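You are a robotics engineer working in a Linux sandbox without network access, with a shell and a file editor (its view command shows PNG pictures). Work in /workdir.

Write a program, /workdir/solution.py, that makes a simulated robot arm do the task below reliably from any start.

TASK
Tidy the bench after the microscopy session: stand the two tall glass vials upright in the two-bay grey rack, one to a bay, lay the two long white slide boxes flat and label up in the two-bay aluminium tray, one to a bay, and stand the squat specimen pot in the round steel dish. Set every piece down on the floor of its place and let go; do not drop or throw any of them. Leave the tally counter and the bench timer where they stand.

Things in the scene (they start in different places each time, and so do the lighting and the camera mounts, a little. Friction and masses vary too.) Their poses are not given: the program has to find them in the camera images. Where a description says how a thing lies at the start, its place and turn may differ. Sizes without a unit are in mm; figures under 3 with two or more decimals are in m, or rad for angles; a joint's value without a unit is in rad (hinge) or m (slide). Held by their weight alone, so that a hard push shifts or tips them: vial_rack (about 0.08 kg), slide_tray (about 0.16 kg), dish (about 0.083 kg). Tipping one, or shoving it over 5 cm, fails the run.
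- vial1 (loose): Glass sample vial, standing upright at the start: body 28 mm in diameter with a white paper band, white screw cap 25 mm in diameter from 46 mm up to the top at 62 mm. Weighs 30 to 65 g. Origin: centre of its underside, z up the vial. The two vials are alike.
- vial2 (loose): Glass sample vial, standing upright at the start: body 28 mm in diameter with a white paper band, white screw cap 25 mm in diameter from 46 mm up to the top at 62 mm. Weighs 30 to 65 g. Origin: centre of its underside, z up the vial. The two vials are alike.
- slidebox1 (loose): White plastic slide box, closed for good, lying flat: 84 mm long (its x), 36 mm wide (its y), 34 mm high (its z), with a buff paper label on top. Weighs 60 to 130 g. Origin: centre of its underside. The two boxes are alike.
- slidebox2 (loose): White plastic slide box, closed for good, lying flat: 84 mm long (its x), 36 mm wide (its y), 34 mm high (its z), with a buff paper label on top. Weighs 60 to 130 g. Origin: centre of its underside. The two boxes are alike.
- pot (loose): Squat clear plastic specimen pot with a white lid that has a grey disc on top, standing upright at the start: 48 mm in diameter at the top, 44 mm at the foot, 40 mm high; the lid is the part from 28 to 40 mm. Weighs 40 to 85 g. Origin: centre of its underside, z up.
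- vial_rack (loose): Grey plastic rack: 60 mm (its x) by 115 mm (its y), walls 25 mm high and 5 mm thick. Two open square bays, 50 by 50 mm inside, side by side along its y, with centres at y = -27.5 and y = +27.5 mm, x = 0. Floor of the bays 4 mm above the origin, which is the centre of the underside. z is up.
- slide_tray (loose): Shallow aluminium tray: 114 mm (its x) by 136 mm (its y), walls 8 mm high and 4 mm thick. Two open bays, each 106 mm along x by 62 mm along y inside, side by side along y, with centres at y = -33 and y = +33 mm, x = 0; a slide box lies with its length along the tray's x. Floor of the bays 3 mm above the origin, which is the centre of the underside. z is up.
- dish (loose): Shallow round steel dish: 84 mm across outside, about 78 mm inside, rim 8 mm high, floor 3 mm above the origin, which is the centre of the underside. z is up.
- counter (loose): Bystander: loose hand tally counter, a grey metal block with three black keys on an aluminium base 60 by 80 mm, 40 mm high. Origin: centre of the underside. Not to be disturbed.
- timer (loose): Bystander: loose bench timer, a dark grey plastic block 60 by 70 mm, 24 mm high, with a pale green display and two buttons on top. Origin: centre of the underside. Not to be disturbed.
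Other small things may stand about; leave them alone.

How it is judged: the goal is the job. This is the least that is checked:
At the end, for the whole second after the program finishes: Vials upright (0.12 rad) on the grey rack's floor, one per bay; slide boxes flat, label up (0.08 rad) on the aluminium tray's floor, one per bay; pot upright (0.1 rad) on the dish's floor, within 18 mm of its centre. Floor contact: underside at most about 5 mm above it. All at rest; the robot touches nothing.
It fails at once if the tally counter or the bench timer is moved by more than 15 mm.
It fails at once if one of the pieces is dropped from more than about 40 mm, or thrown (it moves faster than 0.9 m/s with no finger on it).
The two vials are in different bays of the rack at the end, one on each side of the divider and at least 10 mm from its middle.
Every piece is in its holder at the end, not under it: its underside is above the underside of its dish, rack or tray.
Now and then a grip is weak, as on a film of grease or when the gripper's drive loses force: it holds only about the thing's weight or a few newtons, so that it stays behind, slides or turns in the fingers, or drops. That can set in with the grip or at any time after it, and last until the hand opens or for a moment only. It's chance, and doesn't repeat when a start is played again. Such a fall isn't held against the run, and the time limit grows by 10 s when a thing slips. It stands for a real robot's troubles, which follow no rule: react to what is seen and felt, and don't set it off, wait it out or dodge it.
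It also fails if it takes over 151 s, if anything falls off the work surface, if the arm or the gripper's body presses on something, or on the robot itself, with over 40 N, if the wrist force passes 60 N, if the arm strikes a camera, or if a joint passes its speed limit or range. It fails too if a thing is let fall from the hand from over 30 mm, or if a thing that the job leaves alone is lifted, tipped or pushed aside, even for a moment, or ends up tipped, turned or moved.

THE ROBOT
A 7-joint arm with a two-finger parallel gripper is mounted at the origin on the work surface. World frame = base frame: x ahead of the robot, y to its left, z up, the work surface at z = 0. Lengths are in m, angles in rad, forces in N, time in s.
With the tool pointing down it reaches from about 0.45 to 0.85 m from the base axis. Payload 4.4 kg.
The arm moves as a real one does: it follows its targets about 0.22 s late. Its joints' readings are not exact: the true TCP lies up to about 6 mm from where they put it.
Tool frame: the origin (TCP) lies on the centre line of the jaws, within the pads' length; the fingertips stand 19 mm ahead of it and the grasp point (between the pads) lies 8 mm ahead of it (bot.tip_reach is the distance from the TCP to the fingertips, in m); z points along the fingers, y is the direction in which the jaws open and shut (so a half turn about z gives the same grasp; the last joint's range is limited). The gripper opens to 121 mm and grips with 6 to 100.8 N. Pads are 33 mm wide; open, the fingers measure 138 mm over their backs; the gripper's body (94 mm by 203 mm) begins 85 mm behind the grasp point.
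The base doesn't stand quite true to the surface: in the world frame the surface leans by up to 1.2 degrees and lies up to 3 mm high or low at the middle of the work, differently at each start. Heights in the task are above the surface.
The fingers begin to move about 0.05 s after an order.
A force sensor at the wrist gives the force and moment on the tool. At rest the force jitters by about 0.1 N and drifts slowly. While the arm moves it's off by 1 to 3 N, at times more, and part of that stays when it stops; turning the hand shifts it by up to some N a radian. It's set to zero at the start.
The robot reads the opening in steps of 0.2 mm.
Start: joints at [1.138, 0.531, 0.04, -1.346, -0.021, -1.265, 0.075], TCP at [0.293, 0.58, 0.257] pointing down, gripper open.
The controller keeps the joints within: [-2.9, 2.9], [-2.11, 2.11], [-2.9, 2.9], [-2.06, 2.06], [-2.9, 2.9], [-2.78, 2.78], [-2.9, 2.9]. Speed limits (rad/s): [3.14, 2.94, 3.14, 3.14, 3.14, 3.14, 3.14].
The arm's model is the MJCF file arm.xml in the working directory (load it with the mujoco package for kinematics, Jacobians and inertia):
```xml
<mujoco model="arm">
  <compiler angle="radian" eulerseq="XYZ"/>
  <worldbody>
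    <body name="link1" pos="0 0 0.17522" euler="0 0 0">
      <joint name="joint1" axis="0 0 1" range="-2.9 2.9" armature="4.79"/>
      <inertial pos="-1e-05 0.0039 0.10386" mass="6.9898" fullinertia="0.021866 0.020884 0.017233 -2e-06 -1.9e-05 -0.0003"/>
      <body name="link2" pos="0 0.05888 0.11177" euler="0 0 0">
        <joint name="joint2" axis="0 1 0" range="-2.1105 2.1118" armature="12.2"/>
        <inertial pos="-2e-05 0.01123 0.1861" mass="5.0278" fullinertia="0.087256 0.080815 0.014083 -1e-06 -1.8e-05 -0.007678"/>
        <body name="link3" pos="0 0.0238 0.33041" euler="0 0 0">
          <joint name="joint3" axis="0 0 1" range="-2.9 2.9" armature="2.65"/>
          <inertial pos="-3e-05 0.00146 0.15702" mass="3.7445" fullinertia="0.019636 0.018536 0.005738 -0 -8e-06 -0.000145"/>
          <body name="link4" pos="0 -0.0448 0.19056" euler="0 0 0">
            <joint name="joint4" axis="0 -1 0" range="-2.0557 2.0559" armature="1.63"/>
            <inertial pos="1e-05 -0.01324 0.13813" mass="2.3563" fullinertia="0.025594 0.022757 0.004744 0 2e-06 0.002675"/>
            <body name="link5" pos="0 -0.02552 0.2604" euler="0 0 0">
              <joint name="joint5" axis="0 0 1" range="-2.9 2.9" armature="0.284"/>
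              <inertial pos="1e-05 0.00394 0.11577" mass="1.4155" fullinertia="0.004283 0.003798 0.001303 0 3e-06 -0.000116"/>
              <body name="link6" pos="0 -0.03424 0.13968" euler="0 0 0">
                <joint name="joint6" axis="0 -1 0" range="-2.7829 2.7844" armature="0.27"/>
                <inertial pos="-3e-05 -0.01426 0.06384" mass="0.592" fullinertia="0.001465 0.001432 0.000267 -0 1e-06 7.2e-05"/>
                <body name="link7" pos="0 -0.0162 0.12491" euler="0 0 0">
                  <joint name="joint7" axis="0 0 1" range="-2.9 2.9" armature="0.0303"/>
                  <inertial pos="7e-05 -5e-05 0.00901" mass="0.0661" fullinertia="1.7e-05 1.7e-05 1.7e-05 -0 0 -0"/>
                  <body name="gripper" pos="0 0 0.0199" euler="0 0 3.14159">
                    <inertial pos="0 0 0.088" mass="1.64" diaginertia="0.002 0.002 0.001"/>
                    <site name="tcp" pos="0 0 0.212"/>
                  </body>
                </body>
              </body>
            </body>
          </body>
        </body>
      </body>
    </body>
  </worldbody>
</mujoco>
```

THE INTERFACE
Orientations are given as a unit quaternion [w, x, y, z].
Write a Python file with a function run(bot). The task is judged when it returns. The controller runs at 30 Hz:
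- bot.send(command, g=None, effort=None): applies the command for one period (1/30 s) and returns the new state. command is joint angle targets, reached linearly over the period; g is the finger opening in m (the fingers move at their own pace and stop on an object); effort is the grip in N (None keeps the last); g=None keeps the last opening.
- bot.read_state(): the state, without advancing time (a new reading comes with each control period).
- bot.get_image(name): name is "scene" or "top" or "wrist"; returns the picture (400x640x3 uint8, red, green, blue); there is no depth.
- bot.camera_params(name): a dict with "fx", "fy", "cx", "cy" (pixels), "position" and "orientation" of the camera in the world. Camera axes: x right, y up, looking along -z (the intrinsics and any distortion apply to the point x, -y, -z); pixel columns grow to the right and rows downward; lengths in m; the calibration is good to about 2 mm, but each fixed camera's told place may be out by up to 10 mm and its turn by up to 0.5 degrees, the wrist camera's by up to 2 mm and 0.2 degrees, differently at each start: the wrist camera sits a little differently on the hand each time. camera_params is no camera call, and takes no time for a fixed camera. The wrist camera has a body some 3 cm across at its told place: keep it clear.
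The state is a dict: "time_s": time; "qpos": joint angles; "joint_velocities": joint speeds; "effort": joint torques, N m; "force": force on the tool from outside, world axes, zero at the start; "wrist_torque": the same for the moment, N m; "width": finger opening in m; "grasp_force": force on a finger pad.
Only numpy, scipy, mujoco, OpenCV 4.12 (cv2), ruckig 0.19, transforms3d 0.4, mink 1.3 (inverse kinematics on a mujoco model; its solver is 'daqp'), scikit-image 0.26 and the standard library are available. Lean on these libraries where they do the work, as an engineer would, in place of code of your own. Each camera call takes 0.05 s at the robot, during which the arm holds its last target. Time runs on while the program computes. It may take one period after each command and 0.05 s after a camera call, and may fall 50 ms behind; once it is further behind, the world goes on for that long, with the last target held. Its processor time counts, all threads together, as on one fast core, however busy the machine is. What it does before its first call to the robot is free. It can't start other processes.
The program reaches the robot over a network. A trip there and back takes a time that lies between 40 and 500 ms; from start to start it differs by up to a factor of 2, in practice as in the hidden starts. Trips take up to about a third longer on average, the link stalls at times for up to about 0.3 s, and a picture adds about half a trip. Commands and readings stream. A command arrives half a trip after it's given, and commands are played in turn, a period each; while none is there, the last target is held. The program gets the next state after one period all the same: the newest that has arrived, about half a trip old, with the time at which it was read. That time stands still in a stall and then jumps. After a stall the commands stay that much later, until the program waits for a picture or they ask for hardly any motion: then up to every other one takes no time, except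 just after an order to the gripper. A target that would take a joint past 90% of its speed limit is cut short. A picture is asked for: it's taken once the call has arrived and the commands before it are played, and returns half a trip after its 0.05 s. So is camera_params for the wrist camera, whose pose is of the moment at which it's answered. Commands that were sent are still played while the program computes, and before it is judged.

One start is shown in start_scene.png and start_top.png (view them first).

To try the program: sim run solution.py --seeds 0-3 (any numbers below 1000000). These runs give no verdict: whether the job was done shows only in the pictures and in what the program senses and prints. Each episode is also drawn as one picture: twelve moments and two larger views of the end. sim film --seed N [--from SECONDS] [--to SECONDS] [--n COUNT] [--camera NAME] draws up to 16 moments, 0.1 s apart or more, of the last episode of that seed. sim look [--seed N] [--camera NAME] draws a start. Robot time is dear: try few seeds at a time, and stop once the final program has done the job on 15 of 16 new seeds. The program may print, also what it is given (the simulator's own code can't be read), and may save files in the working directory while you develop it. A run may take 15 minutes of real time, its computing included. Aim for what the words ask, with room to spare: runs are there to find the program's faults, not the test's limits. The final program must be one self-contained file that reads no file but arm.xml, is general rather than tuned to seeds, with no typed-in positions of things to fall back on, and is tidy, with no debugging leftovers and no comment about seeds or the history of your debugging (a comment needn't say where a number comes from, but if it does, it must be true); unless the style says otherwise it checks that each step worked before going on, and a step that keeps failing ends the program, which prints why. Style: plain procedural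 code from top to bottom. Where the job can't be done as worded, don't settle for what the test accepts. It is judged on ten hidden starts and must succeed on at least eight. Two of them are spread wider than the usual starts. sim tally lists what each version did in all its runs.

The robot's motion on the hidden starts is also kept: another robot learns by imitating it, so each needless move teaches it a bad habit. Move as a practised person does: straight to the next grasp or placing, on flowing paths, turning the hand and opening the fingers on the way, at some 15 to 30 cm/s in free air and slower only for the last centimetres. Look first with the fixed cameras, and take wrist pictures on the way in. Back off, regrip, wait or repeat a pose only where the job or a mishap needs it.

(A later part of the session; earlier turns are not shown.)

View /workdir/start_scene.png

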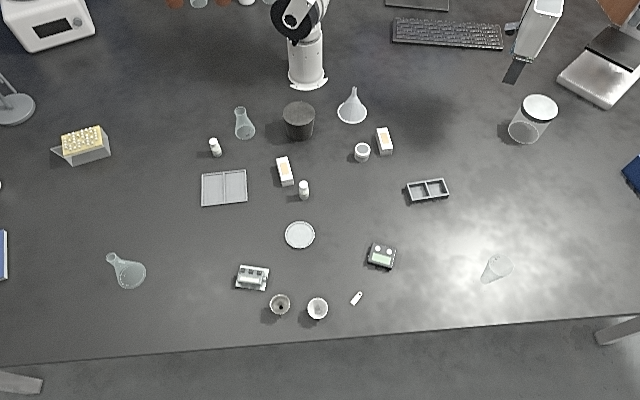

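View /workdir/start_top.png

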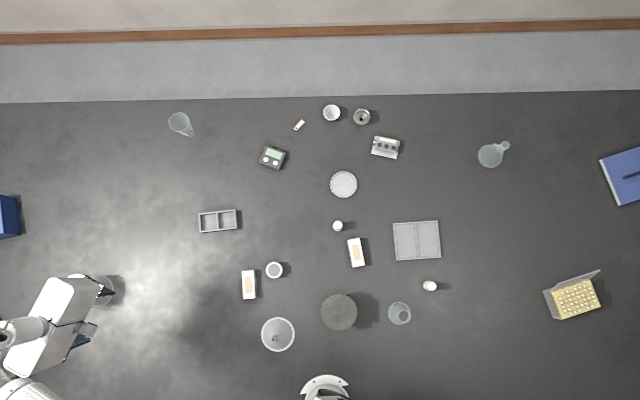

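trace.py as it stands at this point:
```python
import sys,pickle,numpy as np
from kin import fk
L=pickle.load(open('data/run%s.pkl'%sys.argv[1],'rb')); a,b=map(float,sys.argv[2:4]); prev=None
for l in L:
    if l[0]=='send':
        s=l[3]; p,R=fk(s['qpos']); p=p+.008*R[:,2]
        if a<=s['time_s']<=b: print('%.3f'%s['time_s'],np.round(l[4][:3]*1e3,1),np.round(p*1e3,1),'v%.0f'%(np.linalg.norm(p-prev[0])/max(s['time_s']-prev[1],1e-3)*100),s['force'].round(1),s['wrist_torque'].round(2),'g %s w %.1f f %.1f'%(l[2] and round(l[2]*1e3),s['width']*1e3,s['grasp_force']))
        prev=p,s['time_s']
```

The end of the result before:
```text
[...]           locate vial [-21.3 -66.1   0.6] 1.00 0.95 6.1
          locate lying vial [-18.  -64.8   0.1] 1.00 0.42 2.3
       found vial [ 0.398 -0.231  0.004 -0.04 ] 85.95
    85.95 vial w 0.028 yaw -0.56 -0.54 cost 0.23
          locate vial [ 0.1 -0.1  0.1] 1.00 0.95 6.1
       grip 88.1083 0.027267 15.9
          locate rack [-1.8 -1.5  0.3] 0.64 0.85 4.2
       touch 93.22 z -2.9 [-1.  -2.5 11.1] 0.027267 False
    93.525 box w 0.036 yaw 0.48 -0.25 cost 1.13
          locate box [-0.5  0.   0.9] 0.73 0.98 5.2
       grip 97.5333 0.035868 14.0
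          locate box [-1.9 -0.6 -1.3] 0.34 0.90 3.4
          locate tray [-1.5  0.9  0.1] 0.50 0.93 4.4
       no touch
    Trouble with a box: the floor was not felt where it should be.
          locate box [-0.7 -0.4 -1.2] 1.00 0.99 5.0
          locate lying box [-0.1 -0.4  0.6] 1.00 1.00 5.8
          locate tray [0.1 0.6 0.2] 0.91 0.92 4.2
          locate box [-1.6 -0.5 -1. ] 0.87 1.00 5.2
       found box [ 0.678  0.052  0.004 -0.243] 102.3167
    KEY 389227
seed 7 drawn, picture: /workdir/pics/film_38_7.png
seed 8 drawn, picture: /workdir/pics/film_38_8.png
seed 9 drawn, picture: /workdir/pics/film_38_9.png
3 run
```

```bash
cd /workdir; python trace.py 7 5.0 6.1|cut -c1-140; echo; python trace.py 8 17.0 18.2|cut -c1-140; echo; python trace.py 9 26.3 27.1|cut -c1-140; echo;  python trace.py 9 99.7 101.2|cut -c1-140; python - <<'E'
import pickle,numpy as np
np.set_printoptions(precision=2,suppress=True)
for n in (8,9):
  L=[l for l in pickle.load(open('data/run%d.pkl'%n,'rb')) if l[0]=='send']; q=np.array([l[1] for l in L]); v=np.abs(np.diff(q,axis=0))*30
  print(q.min(0),q.max(0))
  for i in np.where(v.max(1)>1.7)[0][::3]: print(n,L[i][3]['time_s'],v[i],q[i],L[i][4])
E
```

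View /workdir/pics/film_38_9.png

```text

17.008 [490.1 206.6  28.3] [489.5 206.8  33.9] v7 [ 0.7  0.  -1.4] [-1.16 -0.48  0.01] g 0.0 w 52.0 f 0.0
17.042 [490.1 206.6  28.3] [489.5 206.8  32.3] v5 [ 0.7  0.3 -1.1] [-1.16 -0.45  0.03] g 0.0 w 52.0 f 0.0
17.075 [490.1 206.6  28.3] [489.6 206.8  31.1] v3 [ 0.9  0.3 -1. ] [-1.14 -0.46  0.03] g 0.0 w 52.0 f 0.0
17.108 [490.1 206.6  28.3] [489.7 206.8  30.4] v2 [ 0.9  0.5 -0.8] [-1.13 -0.46  0.01] g 0.0 w 50.9 f 0.0
17.142 [490.1 206.6  28.3] [489.9 206.8  29.9] v1 [ 1.   0.5 -0.8] [-1.12 -0.46  0.02] g 0.0 w 47.4 f 0.0
17.175 [490.1 206.6  28.3] [490.  206.8  29.7] v1 [ 1.   0.5 -0.5] [-1.1  -0.45  0.01] g 0.0 w 43.0 f 0.0
17.200 [490.1 206.6  28.3] [490.1 206.8  29.6] v1 [ 0.9  0.5 -0.7] [-1.1  -0.45  0.01] g 0.0 w 39.3 f 0.0
17.242 [490.1 206.6  28.3] [490.2 206.7  29.5] v0 [ 0.8  0.3 -0.4] [-1.09 -0.45  0.01] g 0.0 w 32.8 f 0.0
17.275 [490.1 206.6  28.3] [490.3 206.7  29.4] v0 [ 1.1  0.4 -0.9] [-1.12 -0.38  0.05] g 0.0 w 27.5 f 4.7
17.308 [490.1 206.6  28.3] [490.4 206.8  29.4] v0 [0.7 0.1 0.9] [-0.91 -0.36  0.06] g 0.0 w 27.3 f 14.0
17.342 [490.1 206.6  28.4] [490.4 206.8  29.4] v0 [ 0.7 -0.   1.6] [-0.82 -0.3   0.05] g 0.0 w 27.3 f 14.0
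17.375 [490.1 206.6  28.6] [490.4 206.8  29.3] v0 [ 0.8 -0.2  2.5] [-0.69 -0.24  0.04] g 0.0 w 27.3 f 14.0
17.408 [490.1 206.6  29.3] [490.4 206.9  29.3] v0 [ 0.9 -0.4  3.7] [-0.57 -0.18  0.04] g 0.0 w 27.3 f 14.0
17.442 [490.1 206.6  30.7] [490.4 206.9  29.3] v0 [ 0.9 -0.5  4.6] [-0.42 -0.12  0.06] g 0.0 w 27.3 f 14.0
17.475 [490.1 206.6  32.9] [490.4 206.8  29.2] v0 [ 0.6  0.6 -0.4] [-0.98 -0.39  0.  ] g 0.0 w 27.5 f 7.7
17.500 [490.1 206.6  35.8] [490.5 206.8  29. ] v1 [ 0.9  0.2 -0.2] [-1.03 -0.45  0.01] g 0.0 w 27.6 f 3.2
17.542 [490.1 206.6  39.5] [490.5 206.8  28.9] v0 [ 0.8  0.3 -0.7] [-1.1  -0.44  0.01] g 0.0 w 27.6 f 1.3
17.575 [490.1 206.6  43.6] [490.5 206.8  28.9] v0 [ 0.7  0.3 -0.7] [-1.11 -0.45  0.03] g 0.0 w 27.6 f 1.1
17.600 [490.1 206.6  47.8] [490.5 206.8  28.9] v0 [ 0.5  0.4 -1.2] [-1.13 -0.44  0.02] g 0.0 w 27.6 f 1.1
17.600 [490.1 206.6  52.1] [490.5 206.8  28.9] v0 [ 0.5  0.4 -1.2] [-1.13 -0.44  0.02] g 0.0 w 27.6 f 1.1
17.600 [490.1 206.6  56.2] [490.5 206.8  28.9] v0 [ 0.5  0.4 -1.2] [-1.13 -0.44  0.02] g 0.0 w 27.6 f 1.1
17.600 [490.1 206.6  59.8] [490.5 206.8  28.9] v0 [ 0.5  0.4 -1.2] [-1.13 -0.44  0.02] g 0.0 w 27.6 f 1.1
17.742 [490.1 206.6  62.8] [490.  206.2  34.2] v4 [ 0.5  0.8 -1.8] [-1.15 -0.47  0.03] g 0.0 w 27.6 f 1.0
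17.775 [490.1 206.6  65. ] [490.1 205.9  36.9] v8 [ 0.6  0.3 -1. ] [-1.14 -0.44  0.04] g 0.0 w 27.1 f 0.8
17.808 [490.1 206.6  66.3] [490.4 205.8  39.6] v8 [ 0.5 -0.   0. ] [-0.95 -0.36  0.04] g 0.0 w 24.3 f 1.2
17.833 [490.1 206.6  67. ] [490.6 205.9  41.6] v8 [0.9 0.4 0.2] [-0.98 -0.34  0.04] g 0.0 w 22.9 f 0.9
17.875 [490.1 206.6  67.3] [490.9 205.9  44.3] v7 [0.4 0.4 1.6] [-0.72 -0.25  0.05] g 0.0 w 17.2 f 1.8
17.908 [490.1 206.6  67.3] [490.9 205.8  46.3] v6 [ 0.3 -0.1 -0.8] [-1.05 -0.44  0.02] g 0.0 w 13.4 f 0.2
17.942 [490.1 206.6  67.3] [490.6 205.7  48.4] v6 [ 1.1 -0.4 -1.4] [-1.14 -0.47  0.02] g 0.0 w 6.8 f 0.0
17.967 [490.1 206.6  67.3] [490.3 205.6  50.2] v7 [ 0.9 -0.5 -1.3] [-1.13 -0.44  0.05] g 0.0 w 4.0 f 0.0
18.008 [490.1 206.6  67.3] [490.  205.5  53.2] v7 [ 0.4 -0.  -1.3] [-1.11 -0.42  0.03] g 0.0 w 1.6 f 0.0
18.042 [490.1 206.6  67.3] [489.9 205.4  55.7] v7 [ 1.   0.2 -1. ] [-1.07 -0.44  0.02] g 0.0 w 0.7 f 0.0
18.075 [490.1 206.6  67.3] [490.  205.4  58.1] v7 [ 1.1 -0.2 -0.7] [-1.07 -0.43  0.03] g 0.0 w 0.5 f 0.0
18.108 [490.1 206.6  67.3] [490.1 205.3  60.2] v6 [ 1.  -0.4  0. ] [-1.04 -0.43  0.02] g 0.0 w 0.5 f 0.0
18.133 [490.1 206.6  67.3] [490.1 205.3  61.5] v5 [ 0.7 -0.2 -0.5] [-1.01 -0.41  0.02] g 15 w 0.5 f 0.0
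18.175 [490.1 206.6  67.3] [490.1 205.4  63.5] v5 [1.  0.2 0.1] [-0.99 -0.41  0.02] g 15 w 0.5 f 0.0

26.308 [ 291.9 -444.2   25.5] [ 292.6 -444.4   58. ] v11 [-0.2  0.  -1. ] [ 0.66 -1.04  0.01] g 71 w 71.0 f 0.0
26.342 [ 291.9 -444.2   25.2] [ 292.4 -444.2   55. ] v9 [-0.5  0.3 -0.7] [ 0.66 -1.    0.  ] g 71 w 71.0 f 0.0
26.375 [ 291.9 -444.2   25.1] [ 292.2 -444.1   52.5] v8 [-0.7  0.5 -0.5] [ 0.64 -0.96 -0.02] g 71 w 71.0 f 0.0
26.400 [ 291.9 -444.2   25.1] [ 292.1 -444.1   50.7] v7 [-0.8  0.5 -0.2] [ 0.62 -0.95 -0.02] g 71 w 71.0 f 0.0
26.442 [ 291.9 -444.2   25.1] [ 292.2 -444.3   47.5] v8 [-0.5  0.2  0.6] [ 0.58 -0.94 -0.01] g 71 w 71.0 f 0.0
26.475 [ 291.9 -444.2   25.1] [ 292.3 -444.5   44.6] v9 [-0.3  0.3  0.5] [ 0.59 -0.94  0.02] g 71 w 71.0 f 0.0
26.508 [ 291.9 -444.2   25.1] [ 292.4 -444.5   41.5] v9 [-0.7  0.1  0.5] [ 0.6  -0.95  0.01] g 71 w 71.0 f 0.0
26.542 [ 291.9 -444.2   25.1] [ 292.3 -444.5   38.3] v9 [-0.8 -0.1  0. ] [ 0.62 -0.97  0.  ] g 71 w 71.0 f 0.0
26.567 [ 291.9 -444.2   25.1] [ 292.2 -444.4   36.1] v9 [-0.5  0.3 -0.6] [ 0.64 -0.98  0.  ] g 71 w 71.0 f 0.0
26.608 [ 291.9 -444.2   25.1] [ 291.9 -444.2   32.7] v8 [-0.8  0.3 -0.9] [ 0.65 -1.   -0.  ] g 71 w 71.0 f 0.0
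26.642 [ 291.9 -444.2   25.1] [ 291.8 -444.1   30.6] v6 [-1.   0.6 -0.7] [ 0.63 -1.   -0.01] g 0.0 w 71.0 f 0.0
26.667 [ 291.9 -444.2   25.1] [ 291.7 -444.    29.3] v5 [-1.1  0.  -0.9] [ 0.65 -1.   -0.02] g 0.0 w 71.0 f 0.0
26.700 [ 291.9 -444.2   25.1] [ 291.6 -444.    28.1] v4 [-0.5  0.6  1.1] [ 0.36 -0.79 -0.  ] g 0.0 w 71.0 f 1.5
26.742 [ 291.9 -444.2   25.1] [ 291.5 -444.2   27.6] v1 [ 3.1  8.1 16. ] [ 0.24  0.42 -0.59] g 0.0 w 71.0 f 8.6
26.775 [ 291.9 -444.2   25.1] [ 291.5 -444.4   27.6] v1 [ 4.4  5.1 17.4] [-0.51  0.2   0.21] g 85 w 69.9 f 9.1
26.808 [ 291.9 -444.2   25.1] [ 292.  -445.2   27.8] v3 [ 2.8 -3.5 10.1] [-0.97 -0.29  0.75] g 85 w 66.6 f 5.0
26.842 [ 291.9 -444.2   25.1] [ 292.3 -445.6   27.8] v1 [ 1.2 -2.1  9.6] [-0.79 -0.04  0.51] g 85 w 62.0 f 4.8
26.875 [ 291.9 -444.2   25.1] [ 292.2 -445.6   27.7] v0 [ 0.9 -1.4 11.2] [-0.88  0.23  0.44] g 85 w 57.1 f 5.7
26.908 [ 291.9 -444.2   25.1] [ 292.1 -445.5   27.7] v0 [ 0.8 -0.1 13.3] [-0.75  0.53  0.19] g 85 w 57.1 f 6.6
26.942 [ 291.9 -444.2   25.1] [ 291.9 -445.4   27.6] v1 [-1.5  3.8 14.6] [-0.15  1.12 -0.55] g 85 w 60.4 f 7.4
26.975 [ 291.9 -444.2   25.1] [ 291.5 -445.1   27.6] v1 [-2.1  5.1 15.1] [-0.07  1.26 -0.72] g 85 w 64.8 f 7.6
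27.008 [ 291.9 -444.2   25.1] [ 291.1 -444.9   27.6] v1 [-2.8  5.9 15.7] [ 0.03  1.41 -0.93] g 85 w 69.7 f 7.8
27.042 [ 291.9 -444.2   25.1] [ 290.7 -444.6   27.6] v1 [-3.4  7.2 16.2] [ 0.15  1.59 -1.15] g 85 w 74.8 f 8.1
27.075 [ 291.9 -444.2   25.1] [ 290.3 -444.3   27.6] v2 [-3.6  8.5 17. ] [ 0.32  1.73 -1.4 ] g 85 w 79.8 f 8.5

99.700 [678.9  52.7  37.6] [678.6  52.9  47.6] v5 [-0.7 -0.2 -1.6] [-0.03 -0.03  0.01] g 0.0 w 35.9 f 14.0
99.742 [678.9  52.7  37. ] [678.7  52.9  45.7] v5 [-0.6 -0.4 -1.5] [-0.04 -0.05  0.01] g 0.0 w 35.9 f 14.0
99.775 [678.9  52.7  36.4] [678.7  52.9  44.3] v4 [-0.7 -0.5 -1.4] [-0.03 -0.03  0.03] g 0.0 w 35.9 f 14.0
99.808 [678.9  52.7  35.9] [678.8  52.9  43.1] v4 [-1.1 -0.6 -1.4] [-0.04 -0.05  0.02] g 0.0 w 35.9 f 14.0
99.842 [678.9  52.7  35.4] [678.8  52.9  41.9] v3 [-1.  -0.4 -1.4] [-0.03 -0.03  0.02] g 0.0 w 35.9 f 14.0
99.875 [678.9  52.7  34.9] [678.9  52.9  40.9] v3 [-1.  -0.2 -1.4] [-0.04 -0.04  0.01] g 0.0 w 35.9 f 14.0
99.900 [678.9  52.7  34.5] [678.9  52.9  40.3] v3 [-1.1 -0.6 -1.6] [-0.04 -0.04  0.02] g 0.0 w 35.9 f 14.0
99.933 [678.9  52.7  34. ] [678.9  52.9  39.4] v3 [-0.9 -0.4 -1.4] [-0.04 -0.04  0.02] g 0.0 w 35.9 f 14.0
99.975 [678.9  52.7  33.5] [678.9  52.9  38.4] v2 [-0.8 -0.6 -1.1] [-0.05 -0.04  0.03] g 0.0 w 35.9 f 14.0
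100.008 [678.9  52.7  33.1] [679.   52.9  37.8] v2 [-0.9 -0.6 -1.2] [-0.04 -0.03  0.02] g 0.0 w 35.9 f 14.0
100.033 [678.9  52.7  32.6] [679.   52.9  37.3] v2 [-1.  -0.5 -1.1] [-0.04 -0.04  0.03] g 0.0 w 35.9 f 14.0
100.067 [678.9  52.7  32.1] [679.   52.9  36.7] v2 [-1.2 -0.5 -1. ] [-0.03 -0.03  0.01] g 0.0 w 35.9 f 14.0
100.108 [678.9  52.7  31.7] [679.   52.9  36. ] v2 [-1.2 -0.6 -1.1] [-0.03 -0.03  0.01] g 0.0 w 35.9 f 14.0
100.133 [678.9  52.7  31.2] [679.   52.9  35.6] v2 [-1.2 -0.6 -1. ] [-0.04 -0.05  0.02] g 0.0 w 35.9 f 14.0
100.167 [678.9  52.7  30.7] [679.   52.9  35. ] v2 [-1.  -0.5 -1.2] [-0.04 -0.05  0.03] g 0.0 w 35.9 f 14.0
100.208 [678.9  52.7  30.3] [679.   52.9  34.4] v2 [-1.1 -0.5 -1.3] [-0.04 -0.02  0.03] g 0.0 w 35.9 f 14.0
100.242 [678.9  52.7  29.8] [679.   52.9  33.9] v1 [-0.7 -0.7 -1.2] [-0.03 -0.03  0.03] g 0.0 w 35.9 f 14.0
100.275 [678.9  52.7  29.3] [679.   52.9  33.4] v2 [-0.8 -0.4 -0.8] [-0.04 -0.03  0.02] g 0.0 w 35.9 f 14.0
100.300 [678.9  52.7  28.9] [679.   52.9  33. ] v1 [-1.  -0.3 -0.9] [-0.02 -0.03  0.03] g 0.0 w 35.9 f 14.0
100.342 [678.9  52.7  28.4] [679.   52.9  32.4] v1 [-0.9 -0.3 -1.3] [-0.03 -0.02  0.02] g 0.0 w 35.9 f 14.0
100.358 [678.9  52.7  27.9] [679.   52.9  32.2] v2 [-0.9 -0.2 -1. ] [-0.03 -0.04  0.01] g 0.0 w 35.9 f 14.0
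100.408 [678.9  52.7  27.5] [679.   52.9  31.4] v1 [-0.8 -0.3 -0.7] [-0.04 -0.03  0.02] g 0.0 w 35.9 f 14.0
100.433 [678.9  52.7  27. ] [679.   52.8  31.1] v1 [-1.1 -0.3 -0.9] [-0.04 -0.04  0.02] g 0.0 w 35.9 f 14.0
100.475 [678.9  52.7  26.5] [679.   52.8  30.5] v1 [-0.7 -0.6 -0.9] [-0.03 -0.03  0.  ] g 0.0 w 35.9 f 14.0
100.500 [678.9  52.7  26.1] [679.   52.7  30.2] v1 [-0.6 -0.5 -1.1] [-0.04 -0.04  0.03] g 0.0 w 35.9 f 14.0
100.525 [678.9  52.7  25.6] [678.9  52.7  29.8] v1 [-0.7 -0.6 -1. ] [-0.05 -0.03  0.01] g 0.0 w 35.9 f 14.0
100.575 [678.9  52.7  25.1] [679.   52.7  29.2] v1 [-0.9 -0.1  1.3] [-0.01  0.    0.01] g 0.0 w 35.9 f 14.0
100.600 [678.9  52.7  24.7] [679.1  52.7  28.9] v1 [-0.9 -0.2  1.2] [-0.01  0.    0.02] g 0.0 w 35.9 f 14.0
100.642 [678.9  52.7  24.2] [679.2  52.7  28.4] v1 [-0.9 -0.4  0.9] [-0.02 -0.02  0.02] g 0.0 w 35.9 f 14.0
100.675 [678.9  52.7  23.7] [679.2  52.6  28. ] v1 [-0.9 -0.5  0.9] [-0.04 -0.03  0.  ] g 0.0 w 35.9 f 14.0
100.692 [678.9  52.7  23.3] [679.2  52.6  27.7] v1 [-1.1 -0.8  1. ] [-0.03 -0.04  0.03] g 0.0 w 35.9 f 14.0
100.742 [678.9  52.7  22.8] [679.2  52.6  27. ] v1 [-0.9 -0.3  1.1] [-0.06 -0.03  0.02] g 0.0 w 35.9 f 14.0
100.775 [678.9  52.7  22.3] [679.2  52.6  26.5] v1 [-1.  -0.4  0.9] [-0.05 -0.05  0.01] g 0.0 w 35.9 f 14.0
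100.808 [678.9  52.7  21.9] [679.1  52.6  26. ] v2 [-0.9 -0.4  0.7] [-0.06 -0.04  0.02] g 0.0 w 35.9 f 14.0
100.833 [678.9  52.7  21.4] [679.1  52.6  25.7] v2 [-0.9 -0.4  0.9] [-0.05 -0.05  0.03] g 0.0 w 35.9 f 14.0
100.875 [678.9  52.7  21.4] [679.1  52.6  25.3] v1 [-3.9  1.8 17.6] [ 0.27  0.64 -0.  ] g 45 w 35.9 f 14.0
100.908 [678.9  52.7  21.4] [679.1  52.6  25.3] v0 [-2.9  1.8 16.5] [0.37 0.5  0.02] g 45 w 35.9 f 14.0
100.933 [678.9  52.7  21.4] [679.1  52.6  25.3] v0 [-3.8  1.6 16.3] [0.28 0.7  0.02] g 45 w 35.9 f 14.0
100.975 [678.9  52.7  21.4] [679.2  52.6  25. ] v1 [-2.  -0.   1.3] [-0.01  0.08  0.01] g 45 w 36.6 f 0.0
101.008 [678.9  52.7  21.4] [679.4  52.6  24.4] v2 [-0.5 -0.4  1. ] [-0.04 -0.09  0.02] g 45 w 39.5 f 0.0
101.033 [678.9  52.7  21.4] [679.4  52.5  23.7] v3 [-0.7 -0.4 -0.8] [-0.01 -0.05  0.03] g 45 w 41.7 f 0.0
101.075 [678.9  52.7  21.7] [679.1  52.4  22.8] v2 [-1.  -0.6 -0.4] [-0.03 -0.03  0.02] g 45 w 43.7 f 0.0
101.100 [678.9  52.7  22.5] [678.9  52.4  22.3] v2 [-1.1 -0.5 -0.4] [-0.05 -0.02  0.01] g 45 w 44.3 f 0.0
101.142 [678.9  52.7  23.9] [678.6  52.3  21.8] v1 [-1.  -0.5 -0.5] [-0.05 -0.03  0.02] g 45 w 44.7 f 0.0
101.175 [678.9  52.7  26.2] [678.6  52.3  21.5] v1 [-0.8 -0.5 -0.6] [-0.03 -0.02  0.02] g 45 w 44.8 f 0.0
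[-1.01  0.44 -0.87 -1.93 -0.81 -1.26 -2.52] [ 1.25  1.11  0.04 -1.17  0.91 -0.6   2.7 ]
8 64.3417 [0.45 0.42 0.9  0.16 0.78 0.28 1.75] [ 0.19  0.71 -0.68 -1.59  0.51 -1.02  0.35] [ 0.54 -0.16  0.13 -0.99  0.   -0.68]
8 64.4417 [0.6  0.45 1.09 0.2  0.91 0.27 2.1 ] [ 0.14  0.67 -0.58 -1.61  0.42 -0.99  0.54] [ 0.54 -0.16  0.13 -1.12  0.   -0.58]
8 64.5333 [0.66 0.4  1.1  0.22 0.87 0.21 2.1 ] [ 0.08  0.63 -0.47 -1.63  0.33 -0.96  0.75] [ 0.54 -0.16  0.13 -1.26  0.   -0.47]
8 64.6417 [0.71 0.31 1.1  0.25 0.8  0.21 2.05] [ 0.01  0.59 -0.36 -1.65  0.25 -0.94  0.96] [ 0.54 -0.17  0.13 -1.4   0.   -0.36]
8 64.7417 [0.74 0.18 1.09 0.32 0.73 0.31 1.99] [-0.06  0.56 -0.25 -1.68  0.17 -0.92  1.16] [ 0.54 -0.17  0.13 -1.54  0.   -0.25]
8 80.75 [0.72 0.27 1.05 0.24 0.68 0.1  1.71] [-0.36  0.48 -0.18 -1.79  0.11 -0.88  1.38] [ 0.45 -0.28  0.13 -1.97 -0.   -0.18]
8 80.85 [0.71 0.33 1.1  0.24 0.77 0.14 1.82] [-0.29  0.51 -0.29 -1.76  0.18 -0.89  1.2 ] [ 0.45 -0.28  0.13 -1.86 -0.   -0.29]
8 80.95 [0.67 0.39 1.1  0.24 0.83 0.19 1.86] [-0.22  0.55 -0.4  -1.74  0.26 -0.91  1.02] [ 0.45 -0.28  0.13 -1.75 -0.   -0.4 ]
8 81.0417 [0.61 0.46 1.1  0.22 0.9  0.23 1.9 ] [-0.16  0.59 -0.51 -1.71  0.34 -0.93  0.83] [ 0.45 -0.29  0.13 -1.64 -0.   -0.51]
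8 81.15 [0.49 0.56 0.99 0.14 0.96 0.17 1.83] [-0.1   0.64 -0.62 -1.69  0.44 -0.95  0.64] [ 0.45 -0.29  0.13 -1.53 -0.   -0.62]
[-1.39  0.35 -0.61 -2.03 -0.85 -1.32 -2.52] [ 1.44  0.97  0.04 -1.22  0.79 -0.47  2.7 ]
9 16.8833 [0.14 0.12 0.3  0.07 0.25 0.07 1.77] [-0.11  0.68 -0.48 -1.55  0.35 -1.   -1.53] [ 0.53 -0.27  0.13  0.84  0.   -0.48]
9 16.9917 [0.15 0.12 0.31 0.08 0.26 0.07 1.84] [-0.13  0.67 -0.45 -1.56  0.33 -0.99 -1.35] [ 0.53 -0.27  0.13  0.68  0.   -0.45]
9 17.075 [0.16 0.12 0.31 0.08 0.25 0.06 1.84] [-0.14  0.66 -0.42 -1.57  0.3  -0.98 -1.17] [ 0.53 -0.27  0.13  0.51  0.   -0.42]
9 17.1917 [0.16 0.11 0.31 0.08 0.25 0.06 1.84] [-0.16  0.64 -0.39 -1.57  0.28 -0.98 -0.98] [ 0.53 -0.27  0.13  0.35  0.   -0.39]
9 17.2917 [0.16 0.11 0.31 0.08 0.24 0.06 1.83] [-0.18  0.63 -0.36 -1.58  0.25 -0.97 -0.8 ] [ 0.53 -0.26  0.13  0.19  0.   -0.36]
9 17.3917 [0.17 0.1  0.31 0.08 0.24 0.05 1.83] [-0.19  0.62 -0.32 -1.59  0.23 -0.97 -0.62] [ 0.53 -0.26  0.13  0.03  0.   -0.32]
9 17.4917 [0.17 0.1  0.31 0.08 0.24 0.05 1.83] [-0.21  0.61 -0.29 -1.6   0.2  -0.96 -0.43] [ 0.53 -0.26  0.13 -0.14  0.   -0.29]
9 17.5917 [0.18 0.09 0.31 0.08 0.23 0.04 1.83] [-0.23  0.6  -0.26 -1.6   0.18 -0.96 -0.25] [ 0.53 -0.26  0.13 -0.3   0.   -0.26]
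9 17.6917 [0.18 0.09 0.31 0.08 0.23 0.04 1.83] [-0.24  0.59 -0.23 -1.61  0.16 -0.95 -0.07] [ 0.53 -0.26  0.13 -0.46  0.   -0.23]
9 17.7917 [0.18 0.09 0.31 0.08 0.22 0.04 1.83] [-0.26  0.58 -0.2  -1.62  0.13 -0.95  0.12] [ 0.53 -0.26  0.13 -0.62  0.   -0.2 ]
9 17.8833 [0.18 0.08 0.31 0.08 0.22 0.03 1.82] [-0.28  0.58 -0.17 -1.63  0.11 -0.95  0.3 ] [ 0.53 -0.26  0.13 -0.79  0.   -0.17]
9 17.9917 [0.19 0.08 0.31 0.08 0.22 0.03 1.82] [-0.3   0.57 -0.14 -1.64  0.09 -0.94  0.48] [ 0.53 -0.26  0.13 -0.95  0.   -0.14]
9 18.0917 [0.19 0.05 0.31 0.1  0.21 0.07 1.82] [-0.32  0.56 -0.1  -1.65  0.07 -0.94  0.66] [ 0.53 -0.26  0.13 -1.11  0.   -0.1 ]
9 18.175 [0.19 0.04 0.31 0.17 0.2  0.22 1.8 ] [-0.34  0.56 -0.07 -1.66  0.05 -0.93  0.84] [ 0.53 -0.26  0.13 -1.27  0.   -0.07]
9 24.6083 [0.31 0.28 0.   0.66 0.76 0.97 2.31] [-0.9   0.37 -0.   -1.98 -0.05 -0.69  0.35] [ 0.28 -0.43  0.13 -1.21 -0.11  0.  ]
9 24.7083 [2.51 0.43 2.54 0.   0.44 0.8  1.49] [-0.79  0.36 -0.1  -2.03 -0.09 -0.6   0.55] [ 0.28 -0.43  0.13 -1.36 -0.18  0.  ]
9 24.8083 [2.18 0.66 2.02 0.   0.12 0.58 1.99] [-0.54  0.41 -0.34 -2.03 -0.05 -0.52  0.72] [ 0.28 -0.43  0.13 -1.51 -0.26  0.  ]
9 24.9 [1.56 0.73 1.22 0.   0.56 0.24 2.7 ] [-0.34  0.48 -0.52 -2.03 -0.06 -0.48  0.94] [ 0.28 -0.44  0.13 -1.67 -0.34  0.  ]
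9 25.0083 [0.7  0.48 0.13 0.   1.72 0.28 3.7 ] [-0.21  0.55 -0.6  -2.03 -0.15 -0.47  1.24] [ 0.28 -0.44  0.13 -1.83 -0.42  0.  ]
9 25.1083 [0.48 0.03 1.37 0.   2.69 1.16 4.33] [-0.18  0.58 -0.57 -2.03 -0.36 -0.52  1.64] [ 0.29 -0.44  0.13 -1.98 -0.5   0.  ]
9 25.2083 [1.7  0.13 2.79 0.   2.26 1.98 3.76] [-0.27  0.57 -0.38 -2.03 -0.63 -0.67  2.06] [ 0.29 -0.44  0.13 -2.14 -0.58  0.  ]
9 25.3083 [1.3  0.52 2.07 0.34 0.71 1.82 2.17] [-0.47  0.57 -0.07 -2.03 -0.82 -0.88  2.4 ] [ 0.29 -0.44  0.12 -2.29 -0.65  0.  ]
9 54.125 [0.13 0.19 0.   0.39 0.   0.2  1.75] [ 0.64  0.61  0.   -1.71 -0.   -0.82 -0.68] [0.5  0.32 0.08 1.32 0.   0.  ]
9 54.225 [0.14 0.19 0.   0.38 0.   0.19 1.75] [ 0.63  0.59  0.   -1.75 -0.   -0.81 -0.86] [0.49 0.31 0.08 1.48 0.   0.  ]
9 54.325 [0.15 0.18 0.   0.38 0.   0.2  1.76] [ 0.61  0.57  0.   -1.79 -0.   -0.79 -1.03] [0.48 0.29 0.08 1.65 0.   0.  ]
Traceback (most recent call last):
  File "/workdir/trace.py", line 3, in <module>
    L=pickle.load(open('data/run%s.pkl'%sys.argv[1],'rb')); a,b=map(float,sys.argv[2:4]); prev=None
                  ~~~~^^^^^^^^^^^^^^^^^^^^^^^^^^^^^^^^^^^
FileNotFoundError: [Errno 2] No such file or directory: 'data/run7.pkl'
```

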